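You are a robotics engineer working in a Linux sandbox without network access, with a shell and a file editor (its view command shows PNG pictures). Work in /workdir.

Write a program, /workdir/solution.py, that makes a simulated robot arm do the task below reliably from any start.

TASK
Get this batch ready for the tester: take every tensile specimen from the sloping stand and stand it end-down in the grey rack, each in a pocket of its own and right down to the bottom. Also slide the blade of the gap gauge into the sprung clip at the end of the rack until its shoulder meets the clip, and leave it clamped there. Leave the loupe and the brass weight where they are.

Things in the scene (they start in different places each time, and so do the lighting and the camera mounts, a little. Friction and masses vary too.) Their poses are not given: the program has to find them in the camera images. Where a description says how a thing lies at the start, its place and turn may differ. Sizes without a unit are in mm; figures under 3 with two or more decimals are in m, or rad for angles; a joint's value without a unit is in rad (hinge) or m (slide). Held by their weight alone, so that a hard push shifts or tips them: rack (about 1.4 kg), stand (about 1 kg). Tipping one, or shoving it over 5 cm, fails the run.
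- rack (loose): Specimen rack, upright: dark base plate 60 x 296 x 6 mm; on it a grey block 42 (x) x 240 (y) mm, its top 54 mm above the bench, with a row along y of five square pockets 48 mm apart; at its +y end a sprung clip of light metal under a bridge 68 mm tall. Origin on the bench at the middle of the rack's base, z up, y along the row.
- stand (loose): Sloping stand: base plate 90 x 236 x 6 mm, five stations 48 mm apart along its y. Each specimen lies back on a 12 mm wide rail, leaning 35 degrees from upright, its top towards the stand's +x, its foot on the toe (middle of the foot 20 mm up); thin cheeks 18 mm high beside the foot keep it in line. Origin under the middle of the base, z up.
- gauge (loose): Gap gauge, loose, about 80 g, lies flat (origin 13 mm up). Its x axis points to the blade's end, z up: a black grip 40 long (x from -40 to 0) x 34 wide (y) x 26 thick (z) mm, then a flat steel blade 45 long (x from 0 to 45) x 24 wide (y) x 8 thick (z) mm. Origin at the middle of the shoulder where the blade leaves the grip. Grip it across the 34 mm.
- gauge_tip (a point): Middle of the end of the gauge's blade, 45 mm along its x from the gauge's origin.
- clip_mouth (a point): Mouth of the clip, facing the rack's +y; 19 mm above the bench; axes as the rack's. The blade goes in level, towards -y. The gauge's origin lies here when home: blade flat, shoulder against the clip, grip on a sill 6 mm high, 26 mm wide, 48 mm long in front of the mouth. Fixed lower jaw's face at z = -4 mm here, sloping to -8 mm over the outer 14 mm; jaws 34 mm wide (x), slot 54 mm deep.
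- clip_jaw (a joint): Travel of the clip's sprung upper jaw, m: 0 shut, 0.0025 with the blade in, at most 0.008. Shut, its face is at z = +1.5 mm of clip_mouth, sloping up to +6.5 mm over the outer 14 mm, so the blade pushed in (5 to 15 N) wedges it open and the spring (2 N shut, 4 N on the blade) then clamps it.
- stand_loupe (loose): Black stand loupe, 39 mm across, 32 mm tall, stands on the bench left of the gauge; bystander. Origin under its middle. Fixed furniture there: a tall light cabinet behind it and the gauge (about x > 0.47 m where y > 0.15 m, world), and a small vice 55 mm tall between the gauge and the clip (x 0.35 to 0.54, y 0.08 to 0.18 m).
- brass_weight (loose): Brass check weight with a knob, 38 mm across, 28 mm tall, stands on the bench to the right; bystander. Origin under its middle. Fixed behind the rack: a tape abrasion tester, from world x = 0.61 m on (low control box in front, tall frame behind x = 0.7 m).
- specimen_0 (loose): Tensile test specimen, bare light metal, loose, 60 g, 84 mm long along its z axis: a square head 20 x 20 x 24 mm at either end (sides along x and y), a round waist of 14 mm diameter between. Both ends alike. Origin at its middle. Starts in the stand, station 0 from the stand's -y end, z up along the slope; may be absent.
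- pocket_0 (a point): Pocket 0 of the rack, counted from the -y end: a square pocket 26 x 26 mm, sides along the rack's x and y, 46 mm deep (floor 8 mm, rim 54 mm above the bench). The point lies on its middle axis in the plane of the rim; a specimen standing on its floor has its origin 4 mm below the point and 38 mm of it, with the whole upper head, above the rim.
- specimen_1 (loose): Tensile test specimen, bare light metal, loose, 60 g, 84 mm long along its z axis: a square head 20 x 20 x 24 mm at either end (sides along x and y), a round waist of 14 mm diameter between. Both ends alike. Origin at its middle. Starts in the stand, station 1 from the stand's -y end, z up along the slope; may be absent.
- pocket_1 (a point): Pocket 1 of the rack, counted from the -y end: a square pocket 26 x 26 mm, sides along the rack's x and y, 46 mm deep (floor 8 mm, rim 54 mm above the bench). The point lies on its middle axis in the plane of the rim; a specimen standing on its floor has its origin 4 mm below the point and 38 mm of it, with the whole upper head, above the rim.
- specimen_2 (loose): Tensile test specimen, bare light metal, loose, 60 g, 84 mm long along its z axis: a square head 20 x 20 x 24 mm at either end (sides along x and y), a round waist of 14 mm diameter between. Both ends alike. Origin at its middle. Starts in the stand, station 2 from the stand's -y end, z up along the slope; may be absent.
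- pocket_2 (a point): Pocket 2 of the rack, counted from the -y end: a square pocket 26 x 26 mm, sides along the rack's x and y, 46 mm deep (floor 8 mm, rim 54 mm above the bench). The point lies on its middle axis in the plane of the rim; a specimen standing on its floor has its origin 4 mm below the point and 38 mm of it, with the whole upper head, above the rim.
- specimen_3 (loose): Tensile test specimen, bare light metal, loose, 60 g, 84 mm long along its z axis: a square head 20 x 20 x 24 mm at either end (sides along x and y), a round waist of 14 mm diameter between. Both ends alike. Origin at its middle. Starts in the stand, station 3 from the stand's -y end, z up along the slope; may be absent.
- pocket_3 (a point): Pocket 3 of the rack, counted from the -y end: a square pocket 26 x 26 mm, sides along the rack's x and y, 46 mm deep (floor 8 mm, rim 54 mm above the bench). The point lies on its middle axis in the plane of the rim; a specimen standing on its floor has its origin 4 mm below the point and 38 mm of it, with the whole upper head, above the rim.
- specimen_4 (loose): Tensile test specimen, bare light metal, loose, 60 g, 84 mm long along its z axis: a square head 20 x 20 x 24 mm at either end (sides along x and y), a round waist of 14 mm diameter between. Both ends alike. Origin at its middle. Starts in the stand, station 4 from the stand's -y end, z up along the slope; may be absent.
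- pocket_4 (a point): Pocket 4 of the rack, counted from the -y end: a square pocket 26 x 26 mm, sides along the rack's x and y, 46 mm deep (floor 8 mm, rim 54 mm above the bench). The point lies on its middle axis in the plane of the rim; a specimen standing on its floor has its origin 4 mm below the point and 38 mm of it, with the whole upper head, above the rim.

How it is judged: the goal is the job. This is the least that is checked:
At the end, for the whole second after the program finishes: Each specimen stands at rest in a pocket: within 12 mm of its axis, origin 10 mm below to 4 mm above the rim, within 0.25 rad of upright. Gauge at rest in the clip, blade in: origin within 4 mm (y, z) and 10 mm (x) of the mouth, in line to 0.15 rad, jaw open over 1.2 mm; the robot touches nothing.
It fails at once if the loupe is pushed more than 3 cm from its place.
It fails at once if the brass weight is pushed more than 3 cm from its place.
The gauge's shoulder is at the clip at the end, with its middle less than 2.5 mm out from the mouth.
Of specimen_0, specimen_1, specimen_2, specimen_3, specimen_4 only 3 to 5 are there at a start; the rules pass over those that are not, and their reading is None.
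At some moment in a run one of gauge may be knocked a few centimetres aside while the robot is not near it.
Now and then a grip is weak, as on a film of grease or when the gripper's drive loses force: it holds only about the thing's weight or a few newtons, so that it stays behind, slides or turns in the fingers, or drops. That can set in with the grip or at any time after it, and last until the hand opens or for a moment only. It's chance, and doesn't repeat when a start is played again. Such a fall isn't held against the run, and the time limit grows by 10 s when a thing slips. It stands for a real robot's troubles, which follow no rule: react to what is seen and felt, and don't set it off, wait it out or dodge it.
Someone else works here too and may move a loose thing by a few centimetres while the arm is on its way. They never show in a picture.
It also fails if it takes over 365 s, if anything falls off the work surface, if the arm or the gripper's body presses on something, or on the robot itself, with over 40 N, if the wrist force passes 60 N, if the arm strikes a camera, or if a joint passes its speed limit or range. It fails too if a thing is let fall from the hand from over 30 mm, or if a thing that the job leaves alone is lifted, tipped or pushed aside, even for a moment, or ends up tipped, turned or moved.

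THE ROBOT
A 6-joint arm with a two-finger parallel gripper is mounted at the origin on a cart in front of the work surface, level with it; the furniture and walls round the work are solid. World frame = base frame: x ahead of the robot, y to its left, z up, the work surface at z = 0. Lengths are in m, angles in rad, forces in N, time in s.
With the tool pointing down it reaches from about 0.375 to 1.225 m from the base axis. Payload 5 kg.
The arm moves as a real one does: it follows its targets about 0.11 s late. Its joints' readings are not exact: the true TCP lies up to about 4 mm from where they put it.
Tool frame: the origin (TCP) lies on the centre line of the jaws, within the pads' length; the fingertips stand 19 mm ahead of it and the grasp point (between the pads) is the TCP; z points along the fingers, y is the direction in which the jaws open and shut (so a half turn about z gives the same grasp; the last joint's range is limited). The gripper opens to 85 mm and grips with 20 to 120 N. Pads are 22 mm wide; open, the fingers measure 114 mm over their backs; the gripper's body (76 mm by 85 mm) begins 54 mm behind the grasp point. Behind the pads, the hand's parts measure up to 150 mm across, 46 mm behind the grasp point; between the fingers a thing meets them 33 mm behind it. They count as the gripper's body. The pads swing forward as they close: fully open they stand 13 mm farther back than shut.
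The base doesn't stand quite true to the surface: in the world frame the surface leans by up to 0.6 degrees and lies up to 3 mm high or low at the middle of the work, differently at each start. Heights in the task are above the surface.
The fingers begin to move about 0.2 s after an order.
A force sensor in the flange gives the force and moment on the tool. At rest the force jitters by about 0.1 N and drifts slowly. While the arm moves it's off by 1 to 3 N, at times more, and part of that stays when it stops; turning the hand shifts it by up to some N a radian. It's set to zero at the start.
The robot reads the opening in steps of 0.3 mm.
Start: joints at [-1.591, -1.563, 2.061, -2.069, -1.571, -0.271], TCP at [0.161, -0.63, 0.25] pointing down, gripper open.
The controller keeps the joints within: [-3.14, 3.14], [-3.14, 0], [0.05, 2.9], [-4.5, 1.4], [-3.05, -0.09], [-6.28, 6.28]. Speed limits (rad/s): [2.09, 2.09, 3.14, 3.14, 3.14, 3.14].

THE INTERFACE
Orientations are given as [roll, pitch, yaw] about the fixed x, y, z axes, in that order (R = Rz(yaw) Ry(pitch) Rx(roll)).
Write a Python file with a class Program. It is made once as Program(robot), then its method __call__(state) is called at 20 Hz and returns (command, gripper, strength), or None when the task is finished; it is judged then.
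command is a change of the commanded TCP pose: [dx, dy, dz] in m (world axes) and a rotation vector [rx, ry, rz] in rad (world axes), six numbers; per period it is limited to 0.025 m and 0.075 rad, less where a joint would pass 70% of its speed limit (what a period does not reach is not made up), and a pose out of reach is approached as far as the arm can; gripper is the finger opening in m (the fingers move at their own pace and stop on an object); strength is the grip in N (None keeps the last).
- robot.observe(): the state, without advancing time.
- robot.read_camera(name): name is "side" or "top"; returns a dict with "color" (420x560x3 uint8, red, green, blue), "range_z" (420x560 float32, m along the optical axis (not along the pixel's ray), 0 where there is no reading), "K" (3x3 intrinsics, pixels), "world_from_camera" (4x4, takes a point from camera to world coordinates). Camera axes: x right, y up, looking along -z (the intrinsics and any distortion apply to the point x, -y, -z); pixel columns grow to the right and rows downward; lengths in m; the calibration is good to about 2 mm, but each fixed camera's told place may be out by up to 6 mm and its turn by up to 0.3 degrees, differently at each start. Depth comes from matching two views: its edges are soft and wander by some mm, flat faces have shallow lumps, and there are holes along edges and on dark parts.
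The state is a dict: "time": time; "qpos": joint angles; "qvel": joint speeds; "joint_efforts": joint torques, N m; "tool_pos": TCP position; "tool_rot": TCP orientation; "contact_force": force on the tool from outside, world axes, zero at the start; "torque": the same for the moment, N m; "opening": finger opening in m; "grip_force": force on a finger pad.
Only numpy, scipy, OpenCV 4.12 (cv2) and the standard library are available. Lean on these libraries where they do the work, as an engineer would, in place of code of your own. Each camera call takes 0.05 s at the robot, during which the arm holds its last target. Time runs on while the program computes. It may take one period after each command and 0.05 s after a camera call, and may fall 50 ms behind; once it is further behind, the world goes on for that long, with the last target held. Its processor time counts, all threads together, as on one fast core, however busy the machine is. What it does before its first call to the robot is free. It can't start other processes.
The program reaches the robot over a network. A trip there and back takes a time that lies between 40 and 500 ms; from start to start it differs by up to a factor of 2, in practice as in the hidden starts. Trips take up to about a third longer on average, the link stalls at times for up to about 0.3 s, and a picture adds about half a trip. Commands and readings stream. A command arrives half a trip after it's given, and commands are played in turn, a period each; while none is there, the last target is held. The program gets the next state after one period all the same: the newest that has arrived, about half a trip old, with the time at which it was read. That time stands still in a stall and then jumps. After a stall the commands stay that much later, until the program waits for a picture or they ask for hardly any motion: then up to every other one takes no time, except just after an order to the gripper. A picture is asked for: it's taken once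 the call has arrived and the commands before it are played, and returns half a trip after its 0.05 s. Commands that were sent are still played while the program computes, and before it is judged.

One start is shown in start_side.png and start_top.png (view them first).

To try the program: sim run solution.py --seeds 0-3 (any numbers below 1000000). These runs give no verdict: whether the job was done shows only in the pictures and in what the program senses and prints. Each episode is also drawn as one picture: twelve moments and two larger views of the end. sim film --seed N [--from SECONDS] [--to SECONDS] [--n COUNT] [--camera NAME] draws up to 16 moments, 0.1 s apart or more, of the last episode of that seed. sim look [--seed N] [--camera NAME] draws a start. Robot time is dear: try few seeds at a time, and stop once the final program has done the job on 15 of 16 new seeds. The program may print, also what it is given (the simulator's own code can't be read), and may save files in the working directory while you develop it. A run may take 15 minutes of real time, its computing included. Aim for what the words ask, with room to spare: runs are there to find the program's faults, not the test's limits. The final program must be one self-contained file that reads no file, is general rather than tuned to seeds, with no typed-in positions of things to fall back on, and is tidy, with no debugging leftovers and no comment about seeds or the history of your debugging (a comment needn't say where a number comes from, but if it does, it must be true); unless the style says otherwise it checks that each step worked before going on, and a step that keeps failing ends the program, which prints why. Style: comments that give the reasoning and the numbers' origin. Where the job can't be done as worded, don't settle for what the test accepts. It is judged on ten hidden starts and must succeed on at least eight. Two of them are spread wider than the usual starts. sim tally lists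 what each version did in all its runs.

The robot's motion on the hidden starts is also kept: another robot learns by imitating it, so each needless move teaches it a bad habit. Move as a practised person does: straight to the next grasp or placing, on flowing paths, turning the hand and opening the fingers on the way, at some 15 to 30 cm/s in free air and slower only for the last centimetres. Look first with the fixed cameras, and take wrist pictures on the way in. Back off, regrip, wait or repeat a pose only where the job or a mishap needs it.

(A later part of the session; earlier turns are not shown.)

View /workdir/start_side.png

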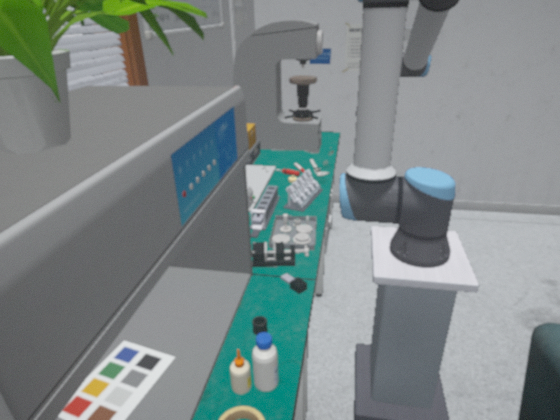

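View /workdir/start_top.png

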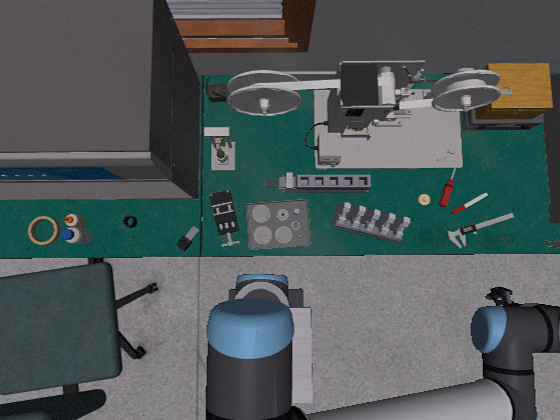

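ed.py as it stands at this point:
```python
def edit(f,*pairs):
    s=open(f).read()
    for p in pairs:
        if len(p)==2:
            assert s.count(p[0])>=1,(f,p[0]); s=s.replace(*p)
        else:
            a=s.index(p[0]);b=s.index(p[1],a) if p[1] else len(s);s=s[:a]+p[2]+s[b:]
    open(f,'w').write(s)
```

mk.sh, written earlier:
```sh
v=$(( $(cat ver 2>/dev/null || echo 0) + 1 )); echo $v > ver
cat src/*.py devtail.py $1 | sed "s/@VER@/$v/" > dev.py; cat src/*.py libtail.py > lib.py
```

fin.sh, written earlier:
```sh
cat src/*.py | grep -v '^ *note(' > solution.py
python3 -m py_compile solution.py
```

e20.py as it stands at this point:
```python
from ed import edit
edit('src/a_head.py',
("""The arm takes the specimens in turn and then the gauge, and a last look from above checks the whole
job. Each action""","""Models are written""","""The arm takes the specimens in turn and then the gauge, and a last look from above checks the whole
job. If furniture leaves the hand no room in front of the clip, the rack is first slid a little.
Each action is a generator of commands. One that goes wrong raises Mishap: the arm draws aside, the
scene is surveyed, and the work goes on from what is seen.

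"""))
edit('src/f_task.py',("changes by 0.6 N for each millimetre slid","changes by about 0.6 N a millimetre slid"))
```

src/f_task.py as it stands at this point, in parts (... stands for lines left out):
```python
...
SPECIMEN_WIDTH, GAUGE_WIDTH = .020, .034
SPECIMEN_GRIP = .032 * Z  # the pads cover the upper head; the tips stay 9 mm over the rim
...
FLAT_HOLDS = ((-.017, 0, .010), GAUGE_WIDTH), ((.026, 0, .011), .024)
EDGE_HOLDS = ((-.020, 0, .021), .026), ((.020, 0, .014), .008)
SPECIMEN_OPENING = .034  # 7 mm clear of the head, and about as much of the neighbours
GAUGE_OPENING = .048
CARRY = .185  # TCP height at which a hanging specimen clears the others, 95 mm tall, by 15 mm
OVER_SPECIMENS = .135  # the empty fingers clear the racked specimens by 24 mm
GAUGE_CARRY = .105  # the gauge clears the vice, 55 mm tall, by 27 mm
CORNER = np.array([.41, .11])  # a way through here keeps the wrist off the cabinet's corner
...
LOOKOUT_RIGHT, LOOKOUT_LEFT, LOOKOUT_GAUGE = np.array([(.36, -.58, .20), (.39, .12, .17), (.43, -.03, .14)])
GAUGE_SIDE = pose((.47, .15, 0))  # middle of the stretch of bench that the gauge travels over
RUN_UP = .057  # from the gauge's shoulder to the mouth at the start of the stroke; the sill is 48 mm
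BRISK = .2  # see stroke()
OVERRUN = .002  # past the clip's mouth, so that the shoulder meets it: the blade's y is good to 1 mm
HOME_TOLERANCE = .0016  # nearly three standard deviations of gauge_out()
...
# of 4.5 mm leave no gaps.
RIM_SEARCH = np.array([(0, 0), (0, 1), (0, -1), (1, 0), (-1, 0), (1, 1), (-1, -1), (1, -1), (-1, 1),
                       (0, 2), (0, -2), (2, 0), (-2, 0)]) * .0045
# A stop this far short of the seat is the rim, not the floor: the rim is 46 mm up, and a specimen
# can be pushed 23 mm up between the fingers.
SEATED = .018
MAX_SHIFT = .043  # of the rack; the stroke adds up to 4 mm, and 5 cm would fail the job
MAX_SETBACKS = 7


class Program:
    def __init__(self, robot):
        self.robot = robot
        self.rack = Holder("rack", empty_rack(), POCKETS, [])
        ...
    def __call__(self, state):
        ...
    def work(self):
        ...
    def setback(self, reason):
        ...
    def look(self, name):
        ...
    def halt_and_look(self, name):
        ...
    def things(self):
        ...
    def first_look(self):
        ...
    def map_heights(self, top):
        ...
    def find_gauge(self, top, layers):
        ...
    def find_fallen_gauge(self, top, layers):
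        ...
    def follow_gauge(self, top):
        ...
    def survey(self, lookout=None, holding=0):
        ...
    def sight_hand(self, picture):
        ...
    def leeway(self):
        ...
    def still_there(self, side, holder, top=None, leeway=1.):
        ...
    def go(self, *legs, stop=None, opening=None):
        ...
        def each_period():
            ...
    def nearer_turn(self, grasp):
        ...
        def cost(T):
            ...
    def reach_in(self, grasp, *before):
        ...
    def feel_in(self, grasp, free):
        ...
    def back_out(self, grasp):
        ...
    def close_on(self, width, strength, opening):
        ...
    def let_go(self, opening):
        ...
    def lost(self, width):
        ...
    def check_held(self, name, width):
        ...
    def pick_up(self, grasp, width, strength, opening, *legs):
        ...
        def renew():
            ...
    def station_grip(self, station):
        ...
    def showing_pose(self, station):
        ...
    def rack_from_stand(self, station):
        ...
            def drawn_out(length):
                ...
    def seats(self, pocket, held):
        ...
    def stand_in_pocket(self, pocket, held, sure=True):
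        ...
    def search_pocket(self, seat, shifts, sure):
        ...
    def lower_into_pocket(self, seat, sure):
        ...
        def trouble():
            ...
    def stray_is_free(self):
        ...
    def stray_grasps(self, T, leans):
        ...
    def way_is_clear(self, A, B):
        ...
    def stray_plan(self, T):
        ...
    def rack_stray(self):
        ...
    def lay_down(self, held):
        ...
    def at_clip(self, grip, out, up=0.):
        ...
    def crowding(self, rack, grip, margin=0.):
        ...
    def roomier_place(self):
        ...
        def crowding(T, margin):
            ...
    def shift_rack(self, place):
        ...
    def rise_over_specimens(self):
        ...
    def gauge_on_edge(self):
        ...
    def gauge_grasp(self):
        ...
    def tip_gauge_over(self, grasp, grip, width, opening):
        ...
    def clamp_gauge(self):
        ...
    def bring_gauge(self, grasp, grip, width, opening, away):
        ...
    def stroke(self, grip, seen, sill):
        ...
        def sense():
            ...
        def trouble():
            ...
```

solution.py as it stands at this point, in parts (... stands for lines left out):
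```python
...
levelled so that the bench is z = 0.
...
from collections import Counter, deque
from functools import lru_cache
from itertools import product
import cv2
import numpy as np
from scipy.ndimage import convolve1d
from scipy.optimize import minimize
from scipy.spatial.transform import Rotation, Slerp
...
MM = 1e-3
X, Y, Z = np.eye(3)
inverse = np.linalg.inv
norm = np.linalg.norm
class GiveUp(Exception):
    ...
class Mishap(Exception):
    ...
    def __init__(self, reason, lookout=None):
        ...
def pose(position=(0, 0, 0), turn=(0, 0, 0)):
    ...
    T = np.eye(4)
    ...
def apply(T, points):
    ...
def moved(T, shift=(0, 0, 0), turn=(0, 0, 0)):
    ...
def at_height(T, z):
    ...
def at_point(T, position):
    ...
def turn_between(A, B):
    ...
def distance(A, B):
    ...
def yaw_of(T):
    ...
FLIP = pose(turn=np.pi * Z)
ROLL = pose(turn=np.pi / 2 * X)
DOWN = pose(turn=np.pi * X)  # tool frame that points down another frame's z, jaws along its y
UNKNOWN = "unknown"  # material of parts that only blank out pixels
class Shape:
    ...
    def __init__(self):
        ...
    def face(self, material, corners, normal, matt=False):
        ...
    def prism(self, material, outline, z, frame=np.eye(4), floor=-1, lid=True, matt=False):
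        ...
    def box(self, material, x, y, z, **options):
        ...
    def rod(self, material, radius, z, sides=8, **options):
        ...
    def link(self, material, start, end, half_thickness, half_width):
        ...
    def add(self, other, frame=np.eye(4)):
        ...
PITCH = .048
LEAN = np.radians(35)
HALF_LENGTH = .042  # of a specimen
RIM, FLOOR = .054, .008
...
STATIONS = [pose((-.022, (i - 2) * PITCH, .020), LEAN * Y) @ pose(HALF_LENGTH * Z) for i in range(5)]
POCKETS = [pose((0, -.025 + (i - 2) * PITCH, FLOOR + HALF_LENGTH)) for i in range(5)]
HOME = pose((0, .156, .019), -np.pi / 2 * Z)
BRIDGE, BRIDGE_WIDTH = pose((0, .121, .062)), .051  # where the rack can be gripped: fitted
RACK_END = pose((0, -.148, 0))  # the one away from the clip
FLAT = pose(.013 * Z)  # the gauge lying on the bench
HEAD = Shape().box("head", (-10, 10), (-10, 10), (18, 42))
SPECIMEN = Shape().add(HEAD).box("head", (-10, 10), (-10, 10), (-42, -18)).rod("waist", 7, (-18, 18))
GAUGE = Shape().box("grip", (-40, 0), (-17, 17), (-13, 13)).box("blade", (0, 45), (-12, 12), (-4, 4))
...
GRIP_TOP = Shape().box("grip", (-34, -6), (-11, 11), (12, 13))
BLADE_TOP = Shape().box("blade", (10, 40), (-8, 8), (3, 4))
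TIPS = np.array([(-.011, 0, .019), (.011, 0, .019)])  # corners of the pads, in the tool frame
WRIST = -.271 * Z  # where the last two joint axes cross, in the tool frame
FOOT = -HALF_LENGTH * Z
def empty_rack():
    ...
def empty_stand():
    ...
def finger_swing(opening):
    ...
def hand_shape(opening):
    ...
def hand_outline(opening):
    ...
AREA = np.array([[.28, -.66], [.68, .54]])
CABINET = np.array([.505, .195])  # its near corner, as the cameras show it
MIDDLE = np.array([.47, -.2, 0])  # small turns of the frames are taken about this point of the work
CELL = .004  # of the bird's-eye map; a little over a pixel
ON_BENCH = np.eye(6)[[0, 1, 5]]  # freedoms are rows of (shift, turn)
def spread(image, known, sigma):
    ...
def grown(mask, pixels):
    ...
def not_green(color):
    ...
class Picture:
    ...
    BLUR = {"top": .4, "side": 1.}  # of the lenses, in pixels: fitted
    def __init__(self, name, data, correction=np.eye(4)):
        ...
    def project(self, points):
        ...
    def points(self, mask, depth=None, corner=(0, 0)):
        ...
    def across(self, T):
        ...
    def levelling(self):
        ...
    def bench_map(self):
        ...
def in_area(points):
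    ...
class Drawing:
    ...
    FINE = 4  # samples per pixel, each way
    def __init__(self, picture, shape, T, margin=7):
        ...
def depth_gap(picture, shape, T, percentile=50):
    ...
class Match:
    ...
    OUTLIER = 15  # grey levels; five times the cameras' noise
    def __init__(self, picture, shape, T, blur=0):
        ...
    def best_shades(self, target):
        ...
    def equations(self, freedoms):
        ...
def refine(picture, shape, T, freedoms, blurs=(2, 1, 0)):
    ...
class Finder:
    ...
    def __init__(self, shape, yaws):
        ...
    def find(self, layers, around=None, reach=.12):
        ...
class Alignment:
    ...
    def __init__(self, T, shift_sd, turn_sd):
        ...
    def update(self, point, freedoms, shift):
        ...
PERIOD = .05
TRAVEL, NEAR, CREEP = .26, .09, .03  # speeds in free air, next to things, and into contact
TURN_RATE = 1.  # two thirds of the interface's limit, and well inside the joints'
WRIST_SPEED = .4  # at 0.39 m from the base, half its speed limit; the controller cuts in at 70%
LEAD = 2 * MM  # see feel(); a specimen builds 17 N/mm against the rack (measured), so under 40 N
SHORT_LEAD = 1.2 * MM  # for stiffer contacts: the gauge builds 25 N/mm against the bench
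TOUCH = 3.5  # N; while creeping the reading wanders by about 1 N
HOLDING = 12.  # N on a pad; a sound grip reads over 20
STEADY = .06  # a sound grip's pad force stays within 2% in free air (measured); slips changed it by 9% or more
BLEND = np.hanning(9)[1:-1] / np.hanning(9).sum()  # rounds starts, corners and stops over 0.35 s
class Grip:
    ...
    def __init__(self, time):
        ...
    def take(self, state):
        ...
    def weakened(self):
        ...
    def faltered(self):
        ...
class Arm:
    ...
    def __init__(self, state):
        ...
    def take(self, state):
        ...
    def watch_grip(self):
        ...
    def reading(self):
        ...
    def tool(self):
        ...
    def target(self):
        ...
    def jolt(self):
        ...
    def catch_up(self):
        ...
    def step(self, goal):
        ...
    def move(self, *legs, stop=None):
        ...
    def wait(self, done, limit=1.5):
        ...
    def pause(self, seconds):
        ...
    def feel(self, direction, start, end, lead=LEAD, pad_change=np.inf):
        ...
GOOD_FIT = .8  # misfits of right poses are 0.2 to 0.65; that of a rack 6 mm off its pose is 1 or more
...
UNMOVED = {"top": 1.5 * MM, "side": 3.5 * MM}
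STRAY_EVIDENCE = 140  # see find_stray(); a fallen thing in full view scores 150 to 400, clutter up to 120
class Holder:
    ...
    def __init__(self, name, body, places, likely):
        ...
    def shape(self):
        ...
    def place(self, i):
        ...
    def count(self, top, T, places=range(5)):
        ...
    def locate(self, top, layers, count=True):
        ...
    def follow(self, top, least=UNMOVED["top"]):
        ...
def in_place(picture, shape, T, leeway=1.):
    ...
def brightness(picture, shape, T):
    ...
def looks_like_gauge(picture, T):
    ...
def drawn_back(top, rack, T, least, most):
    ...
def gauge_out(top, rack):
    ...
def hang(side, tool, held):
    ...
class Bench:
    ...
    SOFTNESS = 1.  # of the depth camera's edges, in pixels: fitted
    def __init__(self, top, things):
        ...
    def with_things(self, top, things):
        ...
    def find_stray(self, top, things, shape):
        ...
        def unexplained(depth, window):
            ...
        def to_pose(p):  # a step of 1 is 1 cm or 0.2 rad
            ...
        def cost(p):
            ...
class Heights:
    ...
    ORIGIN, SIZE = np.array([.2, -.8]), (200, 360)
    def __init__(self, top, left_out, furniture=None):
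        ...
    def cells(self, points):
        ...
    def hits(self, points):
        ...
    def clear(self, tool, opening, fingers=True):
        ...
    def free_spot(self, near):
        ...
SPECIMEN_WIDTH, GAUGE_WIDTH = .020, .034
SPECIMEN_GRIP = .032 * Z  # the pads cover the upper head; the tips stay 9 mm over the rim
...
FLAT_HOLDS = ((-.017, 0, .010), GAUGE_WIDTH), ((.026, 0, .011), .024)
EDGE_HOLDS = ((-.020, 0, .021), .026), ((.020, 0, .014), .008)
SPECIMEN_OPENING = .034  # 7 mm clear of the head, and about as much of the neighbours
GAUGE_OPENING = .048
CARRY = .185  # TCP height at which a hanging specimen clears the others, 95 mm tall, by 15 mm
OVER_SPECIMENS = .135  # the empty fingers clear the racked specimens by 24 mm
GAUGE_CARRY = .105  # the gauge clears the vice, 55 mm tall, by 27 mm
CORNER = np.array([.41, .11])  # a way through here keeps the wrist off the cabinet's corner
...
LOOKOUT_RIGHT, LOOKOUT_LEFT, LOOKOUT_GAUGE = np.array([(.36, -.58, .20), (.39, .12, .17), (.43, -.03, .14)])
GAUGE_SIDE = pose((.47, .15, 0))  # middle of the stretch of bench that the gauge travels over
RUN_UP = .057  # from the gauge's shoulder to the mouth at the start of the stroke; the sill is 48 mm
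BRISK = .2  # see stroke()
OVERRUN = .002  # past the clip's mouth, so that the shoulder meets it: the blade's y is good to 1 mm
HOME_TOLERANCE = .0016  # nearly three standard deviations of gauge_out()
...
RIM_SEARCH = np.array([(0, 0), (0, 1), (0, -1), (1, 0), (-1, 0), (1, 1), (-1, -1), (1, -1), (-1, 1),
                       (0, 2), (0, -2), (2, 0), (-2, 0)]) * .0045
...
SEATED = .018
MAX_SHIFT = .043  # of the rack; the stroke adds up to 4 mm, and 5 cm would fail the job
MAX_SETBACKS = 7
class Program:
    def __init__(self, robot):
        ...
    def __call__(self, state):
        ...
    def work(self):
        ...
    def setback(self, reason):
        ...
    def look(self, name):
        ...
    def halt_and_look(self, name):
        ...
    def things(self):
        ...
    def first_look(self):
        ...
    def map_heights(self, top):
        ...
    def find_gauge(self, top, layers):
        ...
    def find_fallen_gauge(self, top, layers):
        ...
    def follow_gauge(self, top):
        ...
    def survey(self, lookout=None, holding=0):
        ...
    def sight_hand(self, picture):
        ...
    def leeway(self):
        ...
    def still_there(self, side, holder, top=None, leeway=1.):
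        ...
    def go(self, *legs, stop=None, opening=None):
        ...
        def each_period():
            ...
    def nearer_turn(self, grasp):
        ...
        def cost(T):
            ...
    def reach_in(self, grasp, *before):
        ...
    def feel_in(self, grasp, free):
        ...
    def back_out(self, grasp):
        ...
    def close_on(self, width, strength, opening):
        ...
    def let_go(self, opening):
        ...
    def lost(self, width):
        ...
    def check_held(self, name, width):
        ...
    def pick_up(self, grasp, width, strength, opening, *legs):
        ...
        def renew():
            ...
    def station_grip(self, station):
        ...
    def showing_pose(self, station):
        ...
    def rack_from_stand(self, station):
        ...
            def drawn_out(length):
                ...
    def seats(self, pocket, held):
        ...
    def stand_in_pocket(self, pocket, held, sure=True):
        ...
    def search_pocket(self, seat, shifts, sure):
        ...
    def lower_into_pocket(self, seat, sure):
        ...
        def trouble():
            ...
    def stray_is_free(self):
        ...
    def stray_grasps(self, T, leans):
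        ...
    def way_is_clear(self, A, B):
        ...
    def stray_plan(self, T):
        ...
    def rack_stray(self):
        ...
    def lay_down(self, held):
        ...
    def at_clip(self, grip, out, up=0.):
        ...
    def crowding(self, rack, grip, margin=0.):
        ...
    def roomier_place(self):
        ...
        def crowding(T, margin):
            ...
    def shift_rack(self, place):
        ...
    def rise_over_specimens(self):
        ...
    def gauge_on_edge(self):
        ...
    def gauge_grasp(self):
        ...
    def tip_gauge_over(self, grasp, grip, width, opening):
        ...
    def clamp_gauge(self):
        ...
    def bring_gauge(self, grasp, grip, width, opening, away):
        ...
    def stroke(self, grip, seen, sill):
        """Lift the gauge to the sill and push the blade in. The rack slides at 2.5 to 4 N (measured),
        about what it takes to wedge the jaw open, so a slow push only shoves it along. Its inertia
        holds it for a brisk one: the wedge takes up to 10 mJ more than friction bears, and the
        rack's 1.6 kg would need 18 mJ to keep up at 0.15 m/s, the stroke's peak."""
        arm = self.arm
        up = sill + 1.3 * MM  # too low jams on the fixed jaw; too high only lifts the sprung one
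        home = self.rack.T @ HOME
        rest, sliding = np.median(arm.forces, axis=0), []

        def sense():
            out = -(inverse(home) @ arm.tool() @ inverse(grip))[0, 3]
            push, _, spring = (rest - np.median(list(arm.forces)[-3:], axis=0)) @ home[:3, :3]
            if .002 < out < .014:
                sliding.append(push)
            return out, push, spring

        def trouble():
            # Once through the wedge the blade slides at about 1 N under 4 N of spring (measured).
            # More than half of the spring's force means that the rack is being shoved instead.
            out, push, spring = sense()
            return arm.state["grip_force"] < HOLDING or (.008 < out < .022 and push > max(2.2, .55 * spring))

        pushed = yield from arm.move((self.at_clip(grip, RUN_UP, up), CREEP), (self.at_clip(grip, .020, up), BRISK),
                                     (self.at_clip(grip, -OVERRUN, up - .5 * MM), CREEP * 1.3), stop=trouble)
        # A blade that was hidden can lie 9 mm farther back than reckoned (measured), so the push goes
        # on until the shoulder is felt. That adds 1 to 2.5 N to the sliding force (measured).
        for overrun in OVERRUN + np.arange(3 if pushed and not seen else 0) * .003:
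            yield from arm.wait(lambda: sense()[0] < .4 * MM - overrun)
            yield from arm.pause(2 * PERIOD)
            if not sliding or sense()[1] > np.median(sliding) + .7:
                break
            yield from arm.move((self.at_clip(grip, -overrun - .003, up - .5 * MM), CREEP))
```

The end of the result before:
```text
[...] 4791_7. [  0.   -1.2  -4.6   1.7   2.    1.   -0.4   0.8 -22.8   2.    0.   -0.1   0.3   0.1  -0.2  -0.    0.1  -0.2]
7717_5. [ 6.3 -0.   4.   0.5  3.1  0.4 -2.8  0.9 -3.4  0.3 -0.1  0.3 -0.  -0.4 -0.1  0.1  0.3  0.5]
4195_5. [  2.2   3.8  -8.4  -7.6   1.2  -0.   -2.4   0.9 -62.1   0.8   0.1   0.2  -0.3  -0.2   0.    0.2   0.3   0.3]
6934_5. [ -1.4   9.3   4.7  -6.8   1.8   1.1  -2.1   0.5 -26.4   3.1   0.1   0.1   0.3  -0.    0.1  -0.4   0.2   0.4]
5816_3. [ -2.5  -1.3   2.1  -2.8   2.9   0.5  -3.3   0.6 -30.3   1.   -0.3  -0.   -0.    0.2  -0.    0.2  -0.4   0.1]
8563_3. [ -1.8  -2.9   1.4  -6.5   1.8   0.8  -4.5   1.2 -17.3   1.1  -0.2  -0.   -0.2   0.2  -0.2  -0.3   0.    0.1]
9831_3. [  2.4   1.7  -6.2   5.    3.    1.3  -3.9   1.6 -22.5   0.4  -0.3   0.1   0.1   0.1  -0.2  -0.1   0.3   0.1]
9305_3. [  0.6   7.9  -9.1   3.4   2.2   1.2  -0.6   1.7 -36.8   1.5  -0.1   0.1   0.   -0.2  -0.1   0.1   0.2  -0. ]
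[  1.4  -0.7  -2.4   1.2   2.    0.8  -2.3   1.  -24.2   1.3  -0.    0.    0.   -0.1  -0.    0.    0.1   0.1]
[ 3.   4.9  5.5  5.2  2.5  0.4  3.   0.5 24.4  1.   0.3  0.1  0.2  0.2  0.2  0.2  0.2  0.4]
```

```bash
cd /workdir && export OMP_NUM_THREADS=1 && cat > t26.py <<'E'
from lib import *
import lib,glob,pickle
lib.note=lambda *a:None
def ld(f):
    P=[];h=open(f,'rb')
    try:
        while 1: a,b=pickle.load(h);P+=b
    except Exception: return P
seen=set();R=[]
for f in sorted(glob.glob('logs/*_*.pkl'),key=lambda f:-int(f[11:-4])):
    if f[6:10] in seen or int(f[11:-4])<5: continue
    P=ld(f);S=[q for q in P if q[0]=='survey']
    if not S: continue
    seen.add(f[6:10]);q=S[-1];top=pic(q)
    T=refine(top,empty_rack().add(Shape()),q[6]['rack'],ON_BENCH,(1,0)).T
    h=Holder('r',empty_rack(),POCKETS,q[6]['rf']);T=refine(top,h.shape(),q[6]['rack'],ON_BENCH,(1,0)).T
    off={i:np.zeros(3) for i in h.full}
    def shp():
        s=empty_rack()
        for i in off: s.add(SPECIMEN,pose(off[i])@POCKETS[i])
        return s
    for it in range(2):
        for i in off:
            for ax in 1,0:
                ds=np.arange(-4,4.1,1)*MM;g=[]
                for d in ds: off[i][ax]=d;g.append(Match(top,shp(),T).gain)
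                k=int(np.clip(np.argmax(g),2,6));c=np.polyfit(ds[k-2:k+3],g[k-2:k+3],2);off[i][ax]=np.clip(-c[1]/2/c[0],-.004,.004) if c[0]<0 else ds[np.argmax(g)]
        T=refine(top,shp(),T,ON_BENCH,(0,)).T
    row=np.full((2,5),np.nan)
    for i in off: row[:,i]=off[i][:2]*1e3
    R.append(row);print(f[6:13],round(T[1,3]*1e3),round(q[6]['stand'][1,3]*1e3),'x',np.round(row[0],1),'y',np.round(row[1],1))
print(np.nanmean(R,0),np.nanstd(R,0))
E
python3 t26.py 2>&1 | grep -v -i warn
```

```text
1738_30 -289 -321 x [ 0.   0.2 -0.9 -0.6 -0.2] y [-0.  -0.1 -1.1 -0.9  0.6]
1797_30 -337 -406 x [-0.5  0.1  0.9  0.2  0.4] y [ 0.4 -0.  -0.7 -0.8  0.7]
1757_28 -266 -316 x [ 0.1 -0.3 -0.2 -0.1 -0.6] y [ 0.9  0.6  0.1 -0.1  0.1]
0740_26 -349 -389 x [ 0.7  0.4  0.  -0.4  nan] y [-0.9 -0.2  0.4  0.4  nan]
0961_26 -150 -387 x [1.4 nan 0.8 1.  nan] y [0.2 nan 1.8 1.4 nan]
4498_25 -369 -285 x [ 0.7 -0.1 -0.   0.   0. ] y [-0.9  1.2  0.4  0.3 -0.1]
3105_25 -141 -373 x [0.8 0.9 1.9 1.1 1.2] y [ 1.1  1.6 -1.2 -1.2 -0.9]
2580_18 -189 -423 x [1.1 0.3 0.9 0.5 0.9] y [-0.2 -0.6 -0.8 -0.2 -0.6]
3597_18 -315 -370 x [-0.3  0.1 -0.7 -1.2  nan] y [-0.1  0.1 -0.3 -0.5  nan]
9228_15 -159 -287 x [-0.2 -0.1 -1.7  nan  nan] y [ 0.4 -0.2 -0.5  nan  nan]
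0436_13 -222 -399 x [-0.   0.4 -0.3  nan  nan] y [ 0.4  0.3 -0.3  nan  nan]
9745_9. -243 -310 x [ 0.5 -0.6  0.2  nan  nan] y [0.4 0.6 0.1 nan nan]
5061_9. -204 -357 x [-0.4 -0.1 -0.6 -0.5  nan] y [-0.2 -0.4 -0.4  0.5  nan]
8079_9. -182 -334 x [0.2 0.7 0.1 0.2 0.4] y [-0.4 -1.  -1.2 -0.5 -0.8]
3413_8. -165 -369 x [-1.1 -0.1  nan  nan  nan] y [1.6 1.2 nan nan nan]
5548_8. -222 -391 x [ 1.1  0.8 -0.6 -3.5  nan] y [ 1.9 -0.5  0.   0.2  nan]
4791_7. -261 -350 x [-0.  -0.6  nan  nan  nan] y [0.2 1.1 nan nan nan]
7717_5. -231 -357 x [ 0.8  0.4  0.3 -0.7 -0.4] y [ 0.7  0.2 -0.6  0.2  0.1]
4195_5. -277 -421 x [ 0.8 -0.2 -0.2  nan  nan] y [-0.2  0.9  0.2  nan  nan]
6934_5. -246 -296 x [-0.3 -0.6 -0.8 -1.9  nan] y [ 0.2 -1.9 -2.1 -1.7  nan]
[[ 0.3  0.1 -0.1 -0.4  0.2]
 [ 0.3  0.1 -0.3 -0.2 -0.1]] [[0.6 0.4 0.8 1.2 0.6]
 [0.7 0.8 0.8 0.8 0.6]]
```

```bash
cd /workdir && export OMP_NUM_THREADS=1 && cat > t27.py <<'E'
from lib import *
import lib,glob,pickle
lib.note=lambda *a:None
def ld(f):
    P=[];h=open(f,'rb')
    try:
        while 1: a,b=pickle.load(h);P+=b
    except Exception: return P
seen=set();R=[]
ring=Shape().rod("ring",45,(-198,-165),sides=16)
for f in sorted(glob.glob('logs/*_*.pkl'),key=lambda f:-int(f[11:-4])):
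    if f[6:10] in seen or int(f[11:-4])<5: continue
    P=ld(f);S=[q for q in P if q[0]=='gauge' and q[1]=='side']
    if not S: continue
    seen.add(f[6:10]);q=S[0];side=pic(q);G=q[6]['gauge']
    I=[depth_gap(pic(r),ring,r[5])*1e3 for r in P if r[0]=='inhand' and r[1]=='side']
    m=refine(side,hand_shape(.048),q[5],np.eye(6)[:3],(1,0,0))
    mg=refine(side,GAUGE,G,ON_BENCH,(1,0))
    R.append([G[1,3]*1e3,yaw_of(G),depth_gap(side,ring,q[5])*1e3,np.nanmean(I),depth_gap(side,GAUGE,G)*1e3,*(m.T-q[5])[:3,3]*1e3,*(mg.T-G)[:2,3]*1e3,*(q[5][:3,3]-G[:3,3])*1e3]);print(f[6:13],np.round(R[-1],1))
print(np.round(np.nanmean(R,0),1));print(np.round(np.nanstd(R,0),1))
E
python3 t27.py 2>&1 | grep -v -i warn; grep -h register logs/*_{25,26,28,30}.txt
```

```text
1738_30 [345.3   0.3  -9.   -4.4   1.9  -1.8  25.8  13.8   0.6  -1.2 -16.1  -5.5  60. ]
1797_30 [360.7   0.2  -2.5   5.2   3.4  -0.8  13.8   9.9   1.2  -1.  -16.8  -2.6  60. ]
1757_28 [397.4   0.6 -13.9  -4.8  -0.4  -5.2  26.4  17.9   1.1  -0.5 -14.2  -9.3  60. ]
0740_26 [418.2  -0.6 -18.5  -9.9   1.8   0.6   2.1  -2.5   1.5  -2.3 -14.4   9.1  60. ]
0961_26 [429.6   0.6  -2.9  -2.9   4.4   0.7   8.2   4.1   0.2  -0.7 -24.1 -15.9  58.5]
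4498_25 [264.9  -0.1 -10.8  -7.   -0.5  -0.4   6.2   2.6   0.6  -1.6 -16.9   2.4  60. ]
3105_25 [309.    0.1 -12.3  -6.3   1.4   0.5  17.5   8.    2.3  -0.8 -17.   -1.5  60. ]
2580_18 [206.2  -0.3 -10.8  -5.   -1.9   4.   -4.8  -4.2   2.   -2.2 -16.2   5.4  60. ]
3597_18 [280.4   0.7  -5.4  -1.6   2.4   1.1   2.5   0.3  -0.2  -0.6 -12.8 -11.2  60. ]
9228_15 [348.    0.4  -8.9  -3.7   1.   -4.6  14.4   7.2   0.8  -1.  -15.8  -6.3  60. ]
0436_13 [361.6  -0.1 -13.9  -3.7  -1.5   2.8  11.8   2.3   1.2  -1.6 -17.    0.9  60. ]
9745_9. [235.2  -0.4  -8.5  -3.5   2.4   1.    6.5   3.1   0.9  -0.7 -15.9   6.2  60. ]
5061_9. [378.5  -0.4 -10.8   0.3   2.9   2.4   7.4   5.1   2.9  -1.7 -15.8   6.3  60. ]
8079_9. [352.6   0.5 -12.3  -4.5  -0.5  -0.4  20.6  11.8   0.   -0.9 -15.2  -7.7  60. ]
3413_8. [258.2  -1.1 -11.5  -6.9   0.9   3.2  -5.5  -4.9   1.4   0.4  -7.7  15.2  60. ]
5548_8. [279.5  -0.1  -7.   -4.8   2.9   0.4   5.2   1.   -1.1  -2.7 -17.    1.4  60. ]
4791_7. [256.4   0.1 -11.2  -4.1  -0.1   1.2  11.7   5.5   1.6  -1.6 -17.   -1.1  60. ]
7717_5. [371.    0.4 -11.9  -3.1   2.1  -2.9  30.7  16.8   1.   -1.1 -15.6  -6.9  60. ]
4195_5. [256.3  -0.5  -6.7   1.1   2.3   3.5   6.8   4.5  -0.8  -1.  -14.9   8.2  60. ]
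6934_5. [374.4  -0.1 -10.4  -2.5   0.4   0.7  10.9   5.4   1.   -1.7 -16.9   1.8  60. ]
[324.2   0.  -10.   -3.6   1.3   0.3  10.9   5.4   0.9  -1.2 -15.9  -0.6  59.9]
[63.5  0.5  3.7  3.1  1.6  2.4  9.4  6.2  0.9  0.7  2.8  7.6  0.3]
0.2 register [-6.01 -1.83  2.34] 0.201
0.2 register [-3.05 -0.84  0.25] 0.492
0.2 register [ 2.29 -1.54  2.44] 0.389
0.3 register [-0.81 -0.5   0.83] 0.195
0.3 register [-0.82  0.72 -1.8 ] 0.334
0.3 register [-1.61 -1.08  1.12] 0.611
0.2 register [-2.04  0.9  -2.3 ] 0.223
0.2 register [-1.52 -1.1   1.71] 0.245
0.2 register [ 1.43 -4.33  4.75] 0.274
0.2 register [-6.65 -2.21  3.33] 0.341
0.2 register [ 1.08 -0.68  1.64] 0.366
0.2 register [3.68 0.45 0.36] 0.254
0.3 register [ 6.11  0.84 -0.48] 0.207
0.3 register [ 0.75  0.83 -1.33] 0.330
0.3 register [ 4.18  0.72 -0.01] 0.411
0.3 register [-2.8  -2.66  5.1 ] 0.274
0.3 register [-0.78 -0.6   0.91] 0.525
0.3 register [ 2.5   1.08 -0.77] 0.345
0.2 register [ 1.2  -0.69  1.69] 0.270
0.2 register [ 0.68  0.88 -1.57] 0.312
0.2 register [ 0.31 -0.18  0.28] 0.234
0.3 register [-2.85 -2.71  5.2 ] 0.274
0.3 register [-0.6  -0.53  0.84] 0.533
0.3 register [ 2.56  1.11 -0.79] 0.337
```

```bash
cd /workdir && sim film --seed 402 --from 45.6 --to 48.6 --n 4 --camera top; for f in logs/*.txt; do a=$(grep -A3 "TAG gauge" $f | grep "hand side" | head -1); [ -n "$a" ] && echo $f $a $(grep -E "^[0-9.]+ gauge \[" $f | awk -v t=${a%% *} '$1<=t' | tail -1 | sed 's/.*\] //' | cut -c1-6); done | sort -t_ -k1,1 -u
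```

```text
picture: /workdir/pics/part_3_402.png
logs/r0436_11.txt 31.9 hand side [ 4.94 3.14 -3.11] 0.399 0.722 -0.051
logs/r0740_23.txt 38.2 hand side [ 0.73 2.42 -2.7 ] 0.279 0.753 -0.563
logs/r0961_20.txt 45.4 hand side [ 1.69 0.91 -0.59] 0.390 0.791 0.585
logs/r1738_30.txt 47.0 hand side [ 2.05 1.31 -1.29] 0.387 0.734 0.329
logs/r1757_28.txt 49.9 hand side [-1.32 0.16 -0.43] 0.428 0.738 0.581
logs/r1797_28.txt 52.6 hand side [ 1.51 -0.55 1.02] 0.383 0.710 0.153
logs/r2580_18.txt 56.0 hand side [ 2.59 1.02 -0.71] 0.490 0.774 -0.322
logs/r3105_25.txt 62.1 hand side [ 2.94 1.59 -1.5 ] 0.400 0.732 0.087
logs/r3245_1.txt 38.0 hand side [ 2.93 1.81 -1.64] 0.353 0.751
logs/r3413_8.txt 36.7 hand side [ 2.73 0.82 -0.88] 0.516 0.787 -1.103
logs/r3597_18.txt 42.4 hand side [ 1.3 0.65 -0.58] 0.361 0.774 0.719
logs/r4195_5.txt 39.3 hand side [4.44 0.02 0.83] 0.185 0.791 -0.504
logs/r4498_23.txt 57.2 hand side [ 0.27 0.62 -0.82] 0.421 0.743 -0.140
logs/r4791_7.txt 44.9 hand side [ 2.39 0.81 -0.75] 0.431 0.737 0.063
logs/r5061_9.txt 41.9 hand side [3.91 0.57 0.32] 0.348 0.752 -0.376
logs/r5548_8.txt 63.5 hand side [ 1.01 1.03 -1.23] 0.330 0.755 -0.081
logs/r5816_3.txt 46.1 hand side [ 3.57 2.07 -1.92] 0.295 0.739 0.041
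logs/r6934_5.txt 42.7 hand side [ 2.03 1.17 -1.03] 0.315 0.728 -0.109
logs/r7717_5.txt 45.8 hand side [ 1.1 1.36 -1.53] 0.311 0.739 0.416
logs/r8079_5.txt 45.0 hand side [ 2.18 1.28 -1.21] 0.358 0.739 0.474
logs/r8563_1.txt 40.5 hand side [ 1.63 2.14 -2.26] 0.345 0.738
logs/r9228_11.txt 30.6 hand side [-0.49 0.46 -0.75] 0.343 0.743 0.383
logs/r9305_3.txt 32.3 hand side [ 1.61 0.59 -0.37] 0.518 0.710 0.203
logs/r9745_9.txt 30.0 hand side [ 1.75 0.61 -0.51] 0.398 0.771 -0.371
logs/r9831_3.txt 39.1 hand side [-0.16 1.38 -1.91] 0.388 0.750 0.400
```

View /workdir/pics/part_3_402.png

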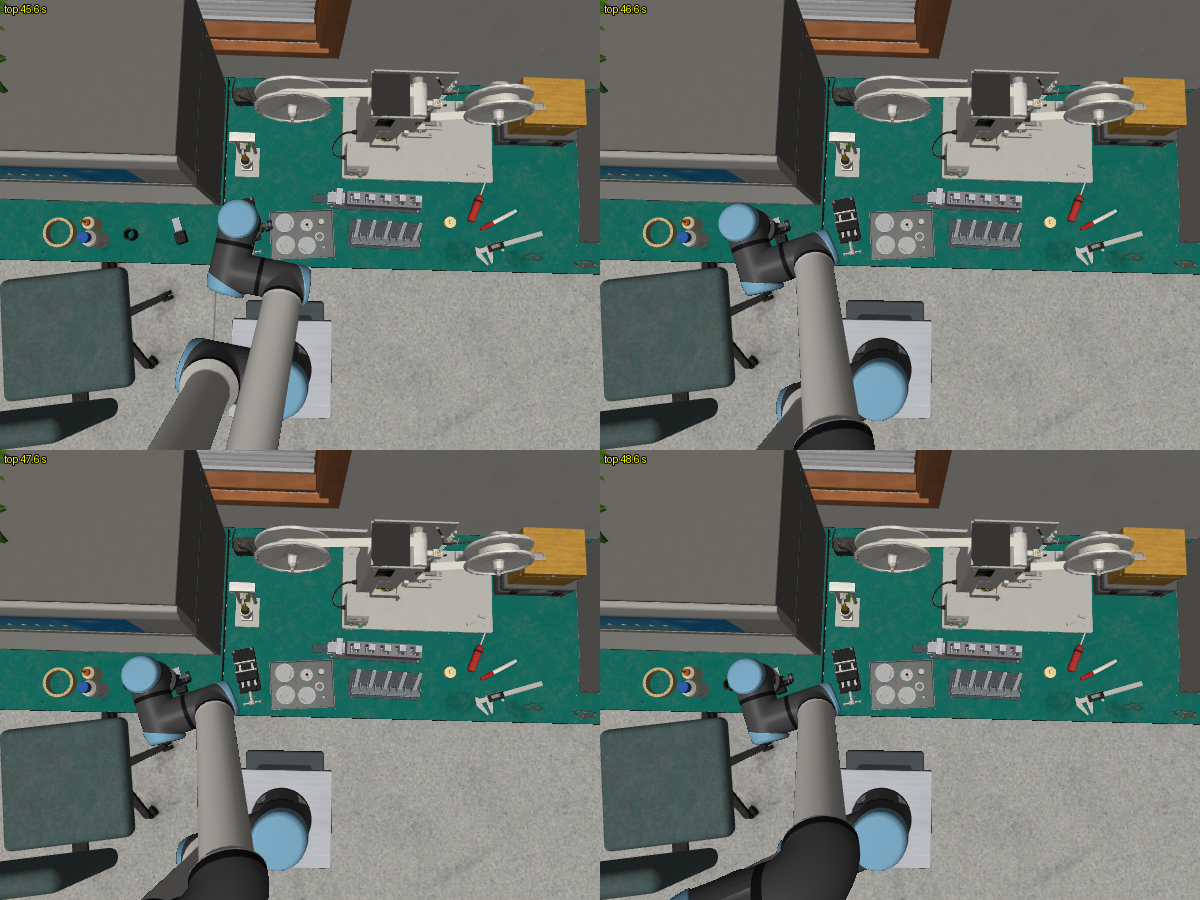

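```bash
cd /workdir && export OMP_NUM_THREADS=1 && cat > e23.py <<'E'
from ed import edit
edit('src/f_task.py',
("""sense()[0] < .4 * MM - overrun)
            yield from arm.pause(2 * PERIOD)""","""sense()[0] < .8 * MM - overrun)
            yield from arm.pause(3 * PERIOD)  # for three readings at rest"""))
E
python3 e23.py; sh fin.sh; awk 'length>120' solution.py; sed -n '/def stroke/,$p' solution.py; md5sum solution.py; sim run solution.py --seeds 500-503 2>&1 | cut -c1-220
```

```text
    def stroke(self, grip, seen, sill):
        """Lift the gauge to the sill and push the blade in. The rack slides at 2.5 to 4 N (measured),
        about what it takes to wedge the jaw open, so a slow push only shoves it along. Its inertia
        holds it for a brisk one: the wedge takes up to 10 mJ more than friction bears, and the
        rack's 1.6 kg would need 18 mJ to keep up at 0.15 m/s, the stroke's peak."""
        arm = self.arm
        up = sill + 1.3 * MM  # too low jams on the fixed jaw; too high only lifts the sprung one
        home = self.rack.T @ HOME
        rest, sliding = np.median(arm.forces, axis=0), []

        def sense():
            out = -(inverse(home) @ arm.tool() @ inverse(grip))[0, 3]
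            push, _, spring = (rest - np.median(list(arm.forces)[-3:], axis=0)) @ home[:3, :3]
            if .002 < out < .014:
                sliding.append(push)
            return out, push, spring

        def trouble():
            # Once through the wedge the blade slides at about 1 N under 4 N of spring (measured).
            # More than half of the spring's force means that the rack is being shoved instead.
            out, push, spring = sense()
            return arm.state["grip_force"] < HOLDING or (.008 < out < .022 and push > max(2.2, .55 * spring))

        pushed = yield from arm.move((self.at_clip(grip, RUN_UP, up), CREEP), (self.at_clip(grip, .020, up), BRISK),
                                     (self.at_clip(grip, -OVERRUN, up - .5 * MM), CREEP * 1.3), stop=trouble)
        # A blade that was hidden can lie 9 mm farther back than reckoned (measured), so the push goes
        # on until the shoulder is felt. That adds 1 to 2.5 N to the sliding force (measured).
        for overrun in OVERRUN + np.arange(3 if pushed and not seen else 0) * .003:
            yield from arm.wait(lambda: sense()[0] < .8 * MM - overrun)
            yield from arm.pause(3 * PERIOD)  # for three readings at rest
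            if not sliding or sense()[1] > np.median(sliding) + .7:
                break
            yield from arm.move((self.at_clip(grip, -overrun - .003, up - .5 * MM), CREEP))
3f9b8d12e041212b18a87e55aac65569  solution.py
seed 500: ran (55.58 s, 1.44 s of it while the program computed)
  peaks (forces smoothed over 0.04 s; joint_speed as a share of its limit): {'wrist_N': 25.53, 'joint_speed': 0.31}; upsets: ['rack was moved 22 mm at 8.5 s']
  printed:
    At 9 s: the specimen did not go in
    Done: 4 specimens in the rack, the gauge in the clip.
seed 501: ran (55.2 s, 6.72 s of it while the program computed)
  peaks (forces smoothed over 0.04 s; joint_speed as a share of its limit): {'wrist_N': 2.96, 'joint_speed': 0.29}; upsets: ['gauge knocked at 31.7 s']
  printed:
    At 13 s: the rack or the stand has been moved
    At 41 s: there is no room for the hand over the gauge
    At 44 s: there is no room for the hand over the gauge
    At 46 s: there is no room for the hand over the gauge
    At 47 s: there is no room for the hand over the gauge
    At 49 s: there is no room for the hand over the gauge
    At 50 s: there is no room for the hand over the gauge
    At 52 s: there is no room for the hand over the gauge
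    At 53 s: there is no room for the hand over the gauge
    Stopped: there is no room for the hand over the gauge, after 7 other setbacks with no progress
seed 502: ran (53.08 s, 1.35 s of it while the program computed)
  peaks (forces smoothed over 0.04 s; joint_speed as a share of its limit): {'wrist_N': 26.56, 'joint_speed': 0.31}; upsets: ['rack was moved 20 mm at 2.9 s', 'gauge knocked at 50.3 s']
  printed:
    At 38 s: weak grip, gripping again
    Done: 3 specimens in the rack, the gauge in the clip.
seed 503: ran (52.03 s, 1.58 s of it while the program computed)
  peaks (forces smoothed over 0.04 s; joint_speed as a share of its limit): {'wrist_N': 28.66, 'joint_speed': 0.3}; upsets: ['gauge knocked at 7.4 s']
  printed:
    Done: 4 specimens in the rack, the gauge in the clip.
seed 500 drawn, picture: /workdir/pics/film_98_500.png
seed 501 drawn, picture: /workdir/pics/film_98_501.png
seed 502 drawn, picture: /workdir/pics/film_98_502.png
seed 503 drawn, picture: /workdir/pics/film_98_503.png
4 run
```

View /workdir/pics/film_98_501.png

```bash
cd /workdir && export OMP_NUM_THREADS=1 && sed -i 's/^MAX_SETBACKS = 7/MAX_SETBACKS = 7/' src/f_task.py && sh mk.sh && sed -i 's/^MAX_SETBACKS = 7/MAX_SETBACKS = 1/' dev.py && sim run dev.py --seeds 501 2>&1 | cut -c1-200
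```

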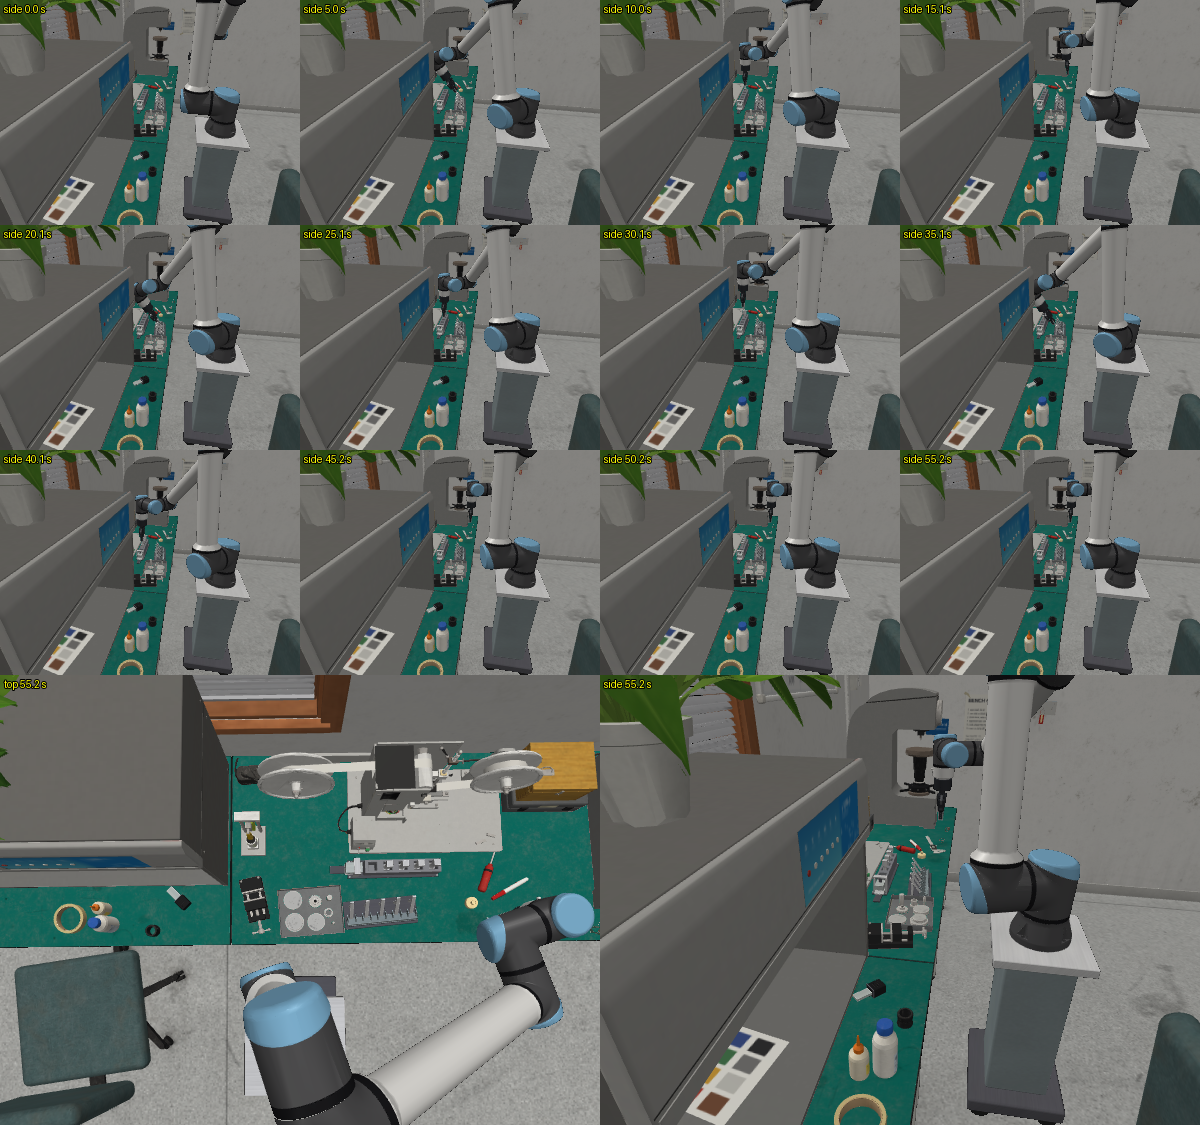

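```text
seed 501: ran (52.5 s, 3.89 s of it while the program computed)
  peaks (forces smoothed over 0.04 s; joint_speed as a share of its limit): {'wrist_N': 2.96, 'joint_speed': 0.29}; upsets: ['gauge knocked at 31.7 s']
  printed:
    /workdir/logs/r6515_31.pkl
    0.3 locate stand [ 412.61 -276.03] 0.088 0.311 1.000 {1, 2, 3, 4}
    0.3 locate rack [ 554.72 -319.23] 0.009 0.202 1.000 set()
    0.3 gauge [436.48 351.38] 0.703 0.252 1.000 2.113
    13.1 locate rack [ 627.46 -478.5 ] -0.000 0.122 0.748 {0}
    At 13 s: the rack or the stand has been moved
    15.8 locate rack [ 554.76 -319.23] 0.010 0.221 1.000 {0}
    15.8 locate stand [ 412.74 -276.05] 0.089 0.299 1.000 {2, 3, 4}
    15.8 gauge out -1.200 26.107
    15.8 gauge [436.48 351.32] 0.705 0.246 1.000 3.107
    15.8 edge 425.728 641.577
    27.2 locate rack [ 627.65 -449.85] -0.002 0.112 0.843 {0, 1}
    At 27 s: the rack or the stand has been moved
    30.0 locate rack [ 554.79 -319.08] 0.010 0.250 1.000 {0, 1}
    30.0 locate stand [ 412.88 -276.16] 0.089 0.292 1.000 {3, 4}
    30.0 gauge out -1.500 27.097
    30.0 gauge [436.47 351.36] 0.705 0.236 1.000 1.847
    30.0 edge 428.292 639.562
    47.9 gauge [465.66 371.92] 0.796 0.230 1.000 3.370
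    At 48 s: there is no room for the hand over the gauge
    50.4 locate rack [ 554.79 -318.65] 0.010 0.302 1.000 {0, 1, 2, 3}
    50.4 locate stand [ 413.34 -276.04] 0.083 0.256 1.000 set()
    50.4 gauge out -2.000 26.078
    50.4 gauge [465.42 371.73] 0.792 0.231 1.000 2.680
    50.4 edge 396.687 648.003
    At 50 s: there is no room for the hand over the gauge
    Stopped: there is no room for the hand over the gauge, after 1 other setbacks with no progress
seed 501 drawn, picture: /workdir/pics/film_99_501.png
1 run
```

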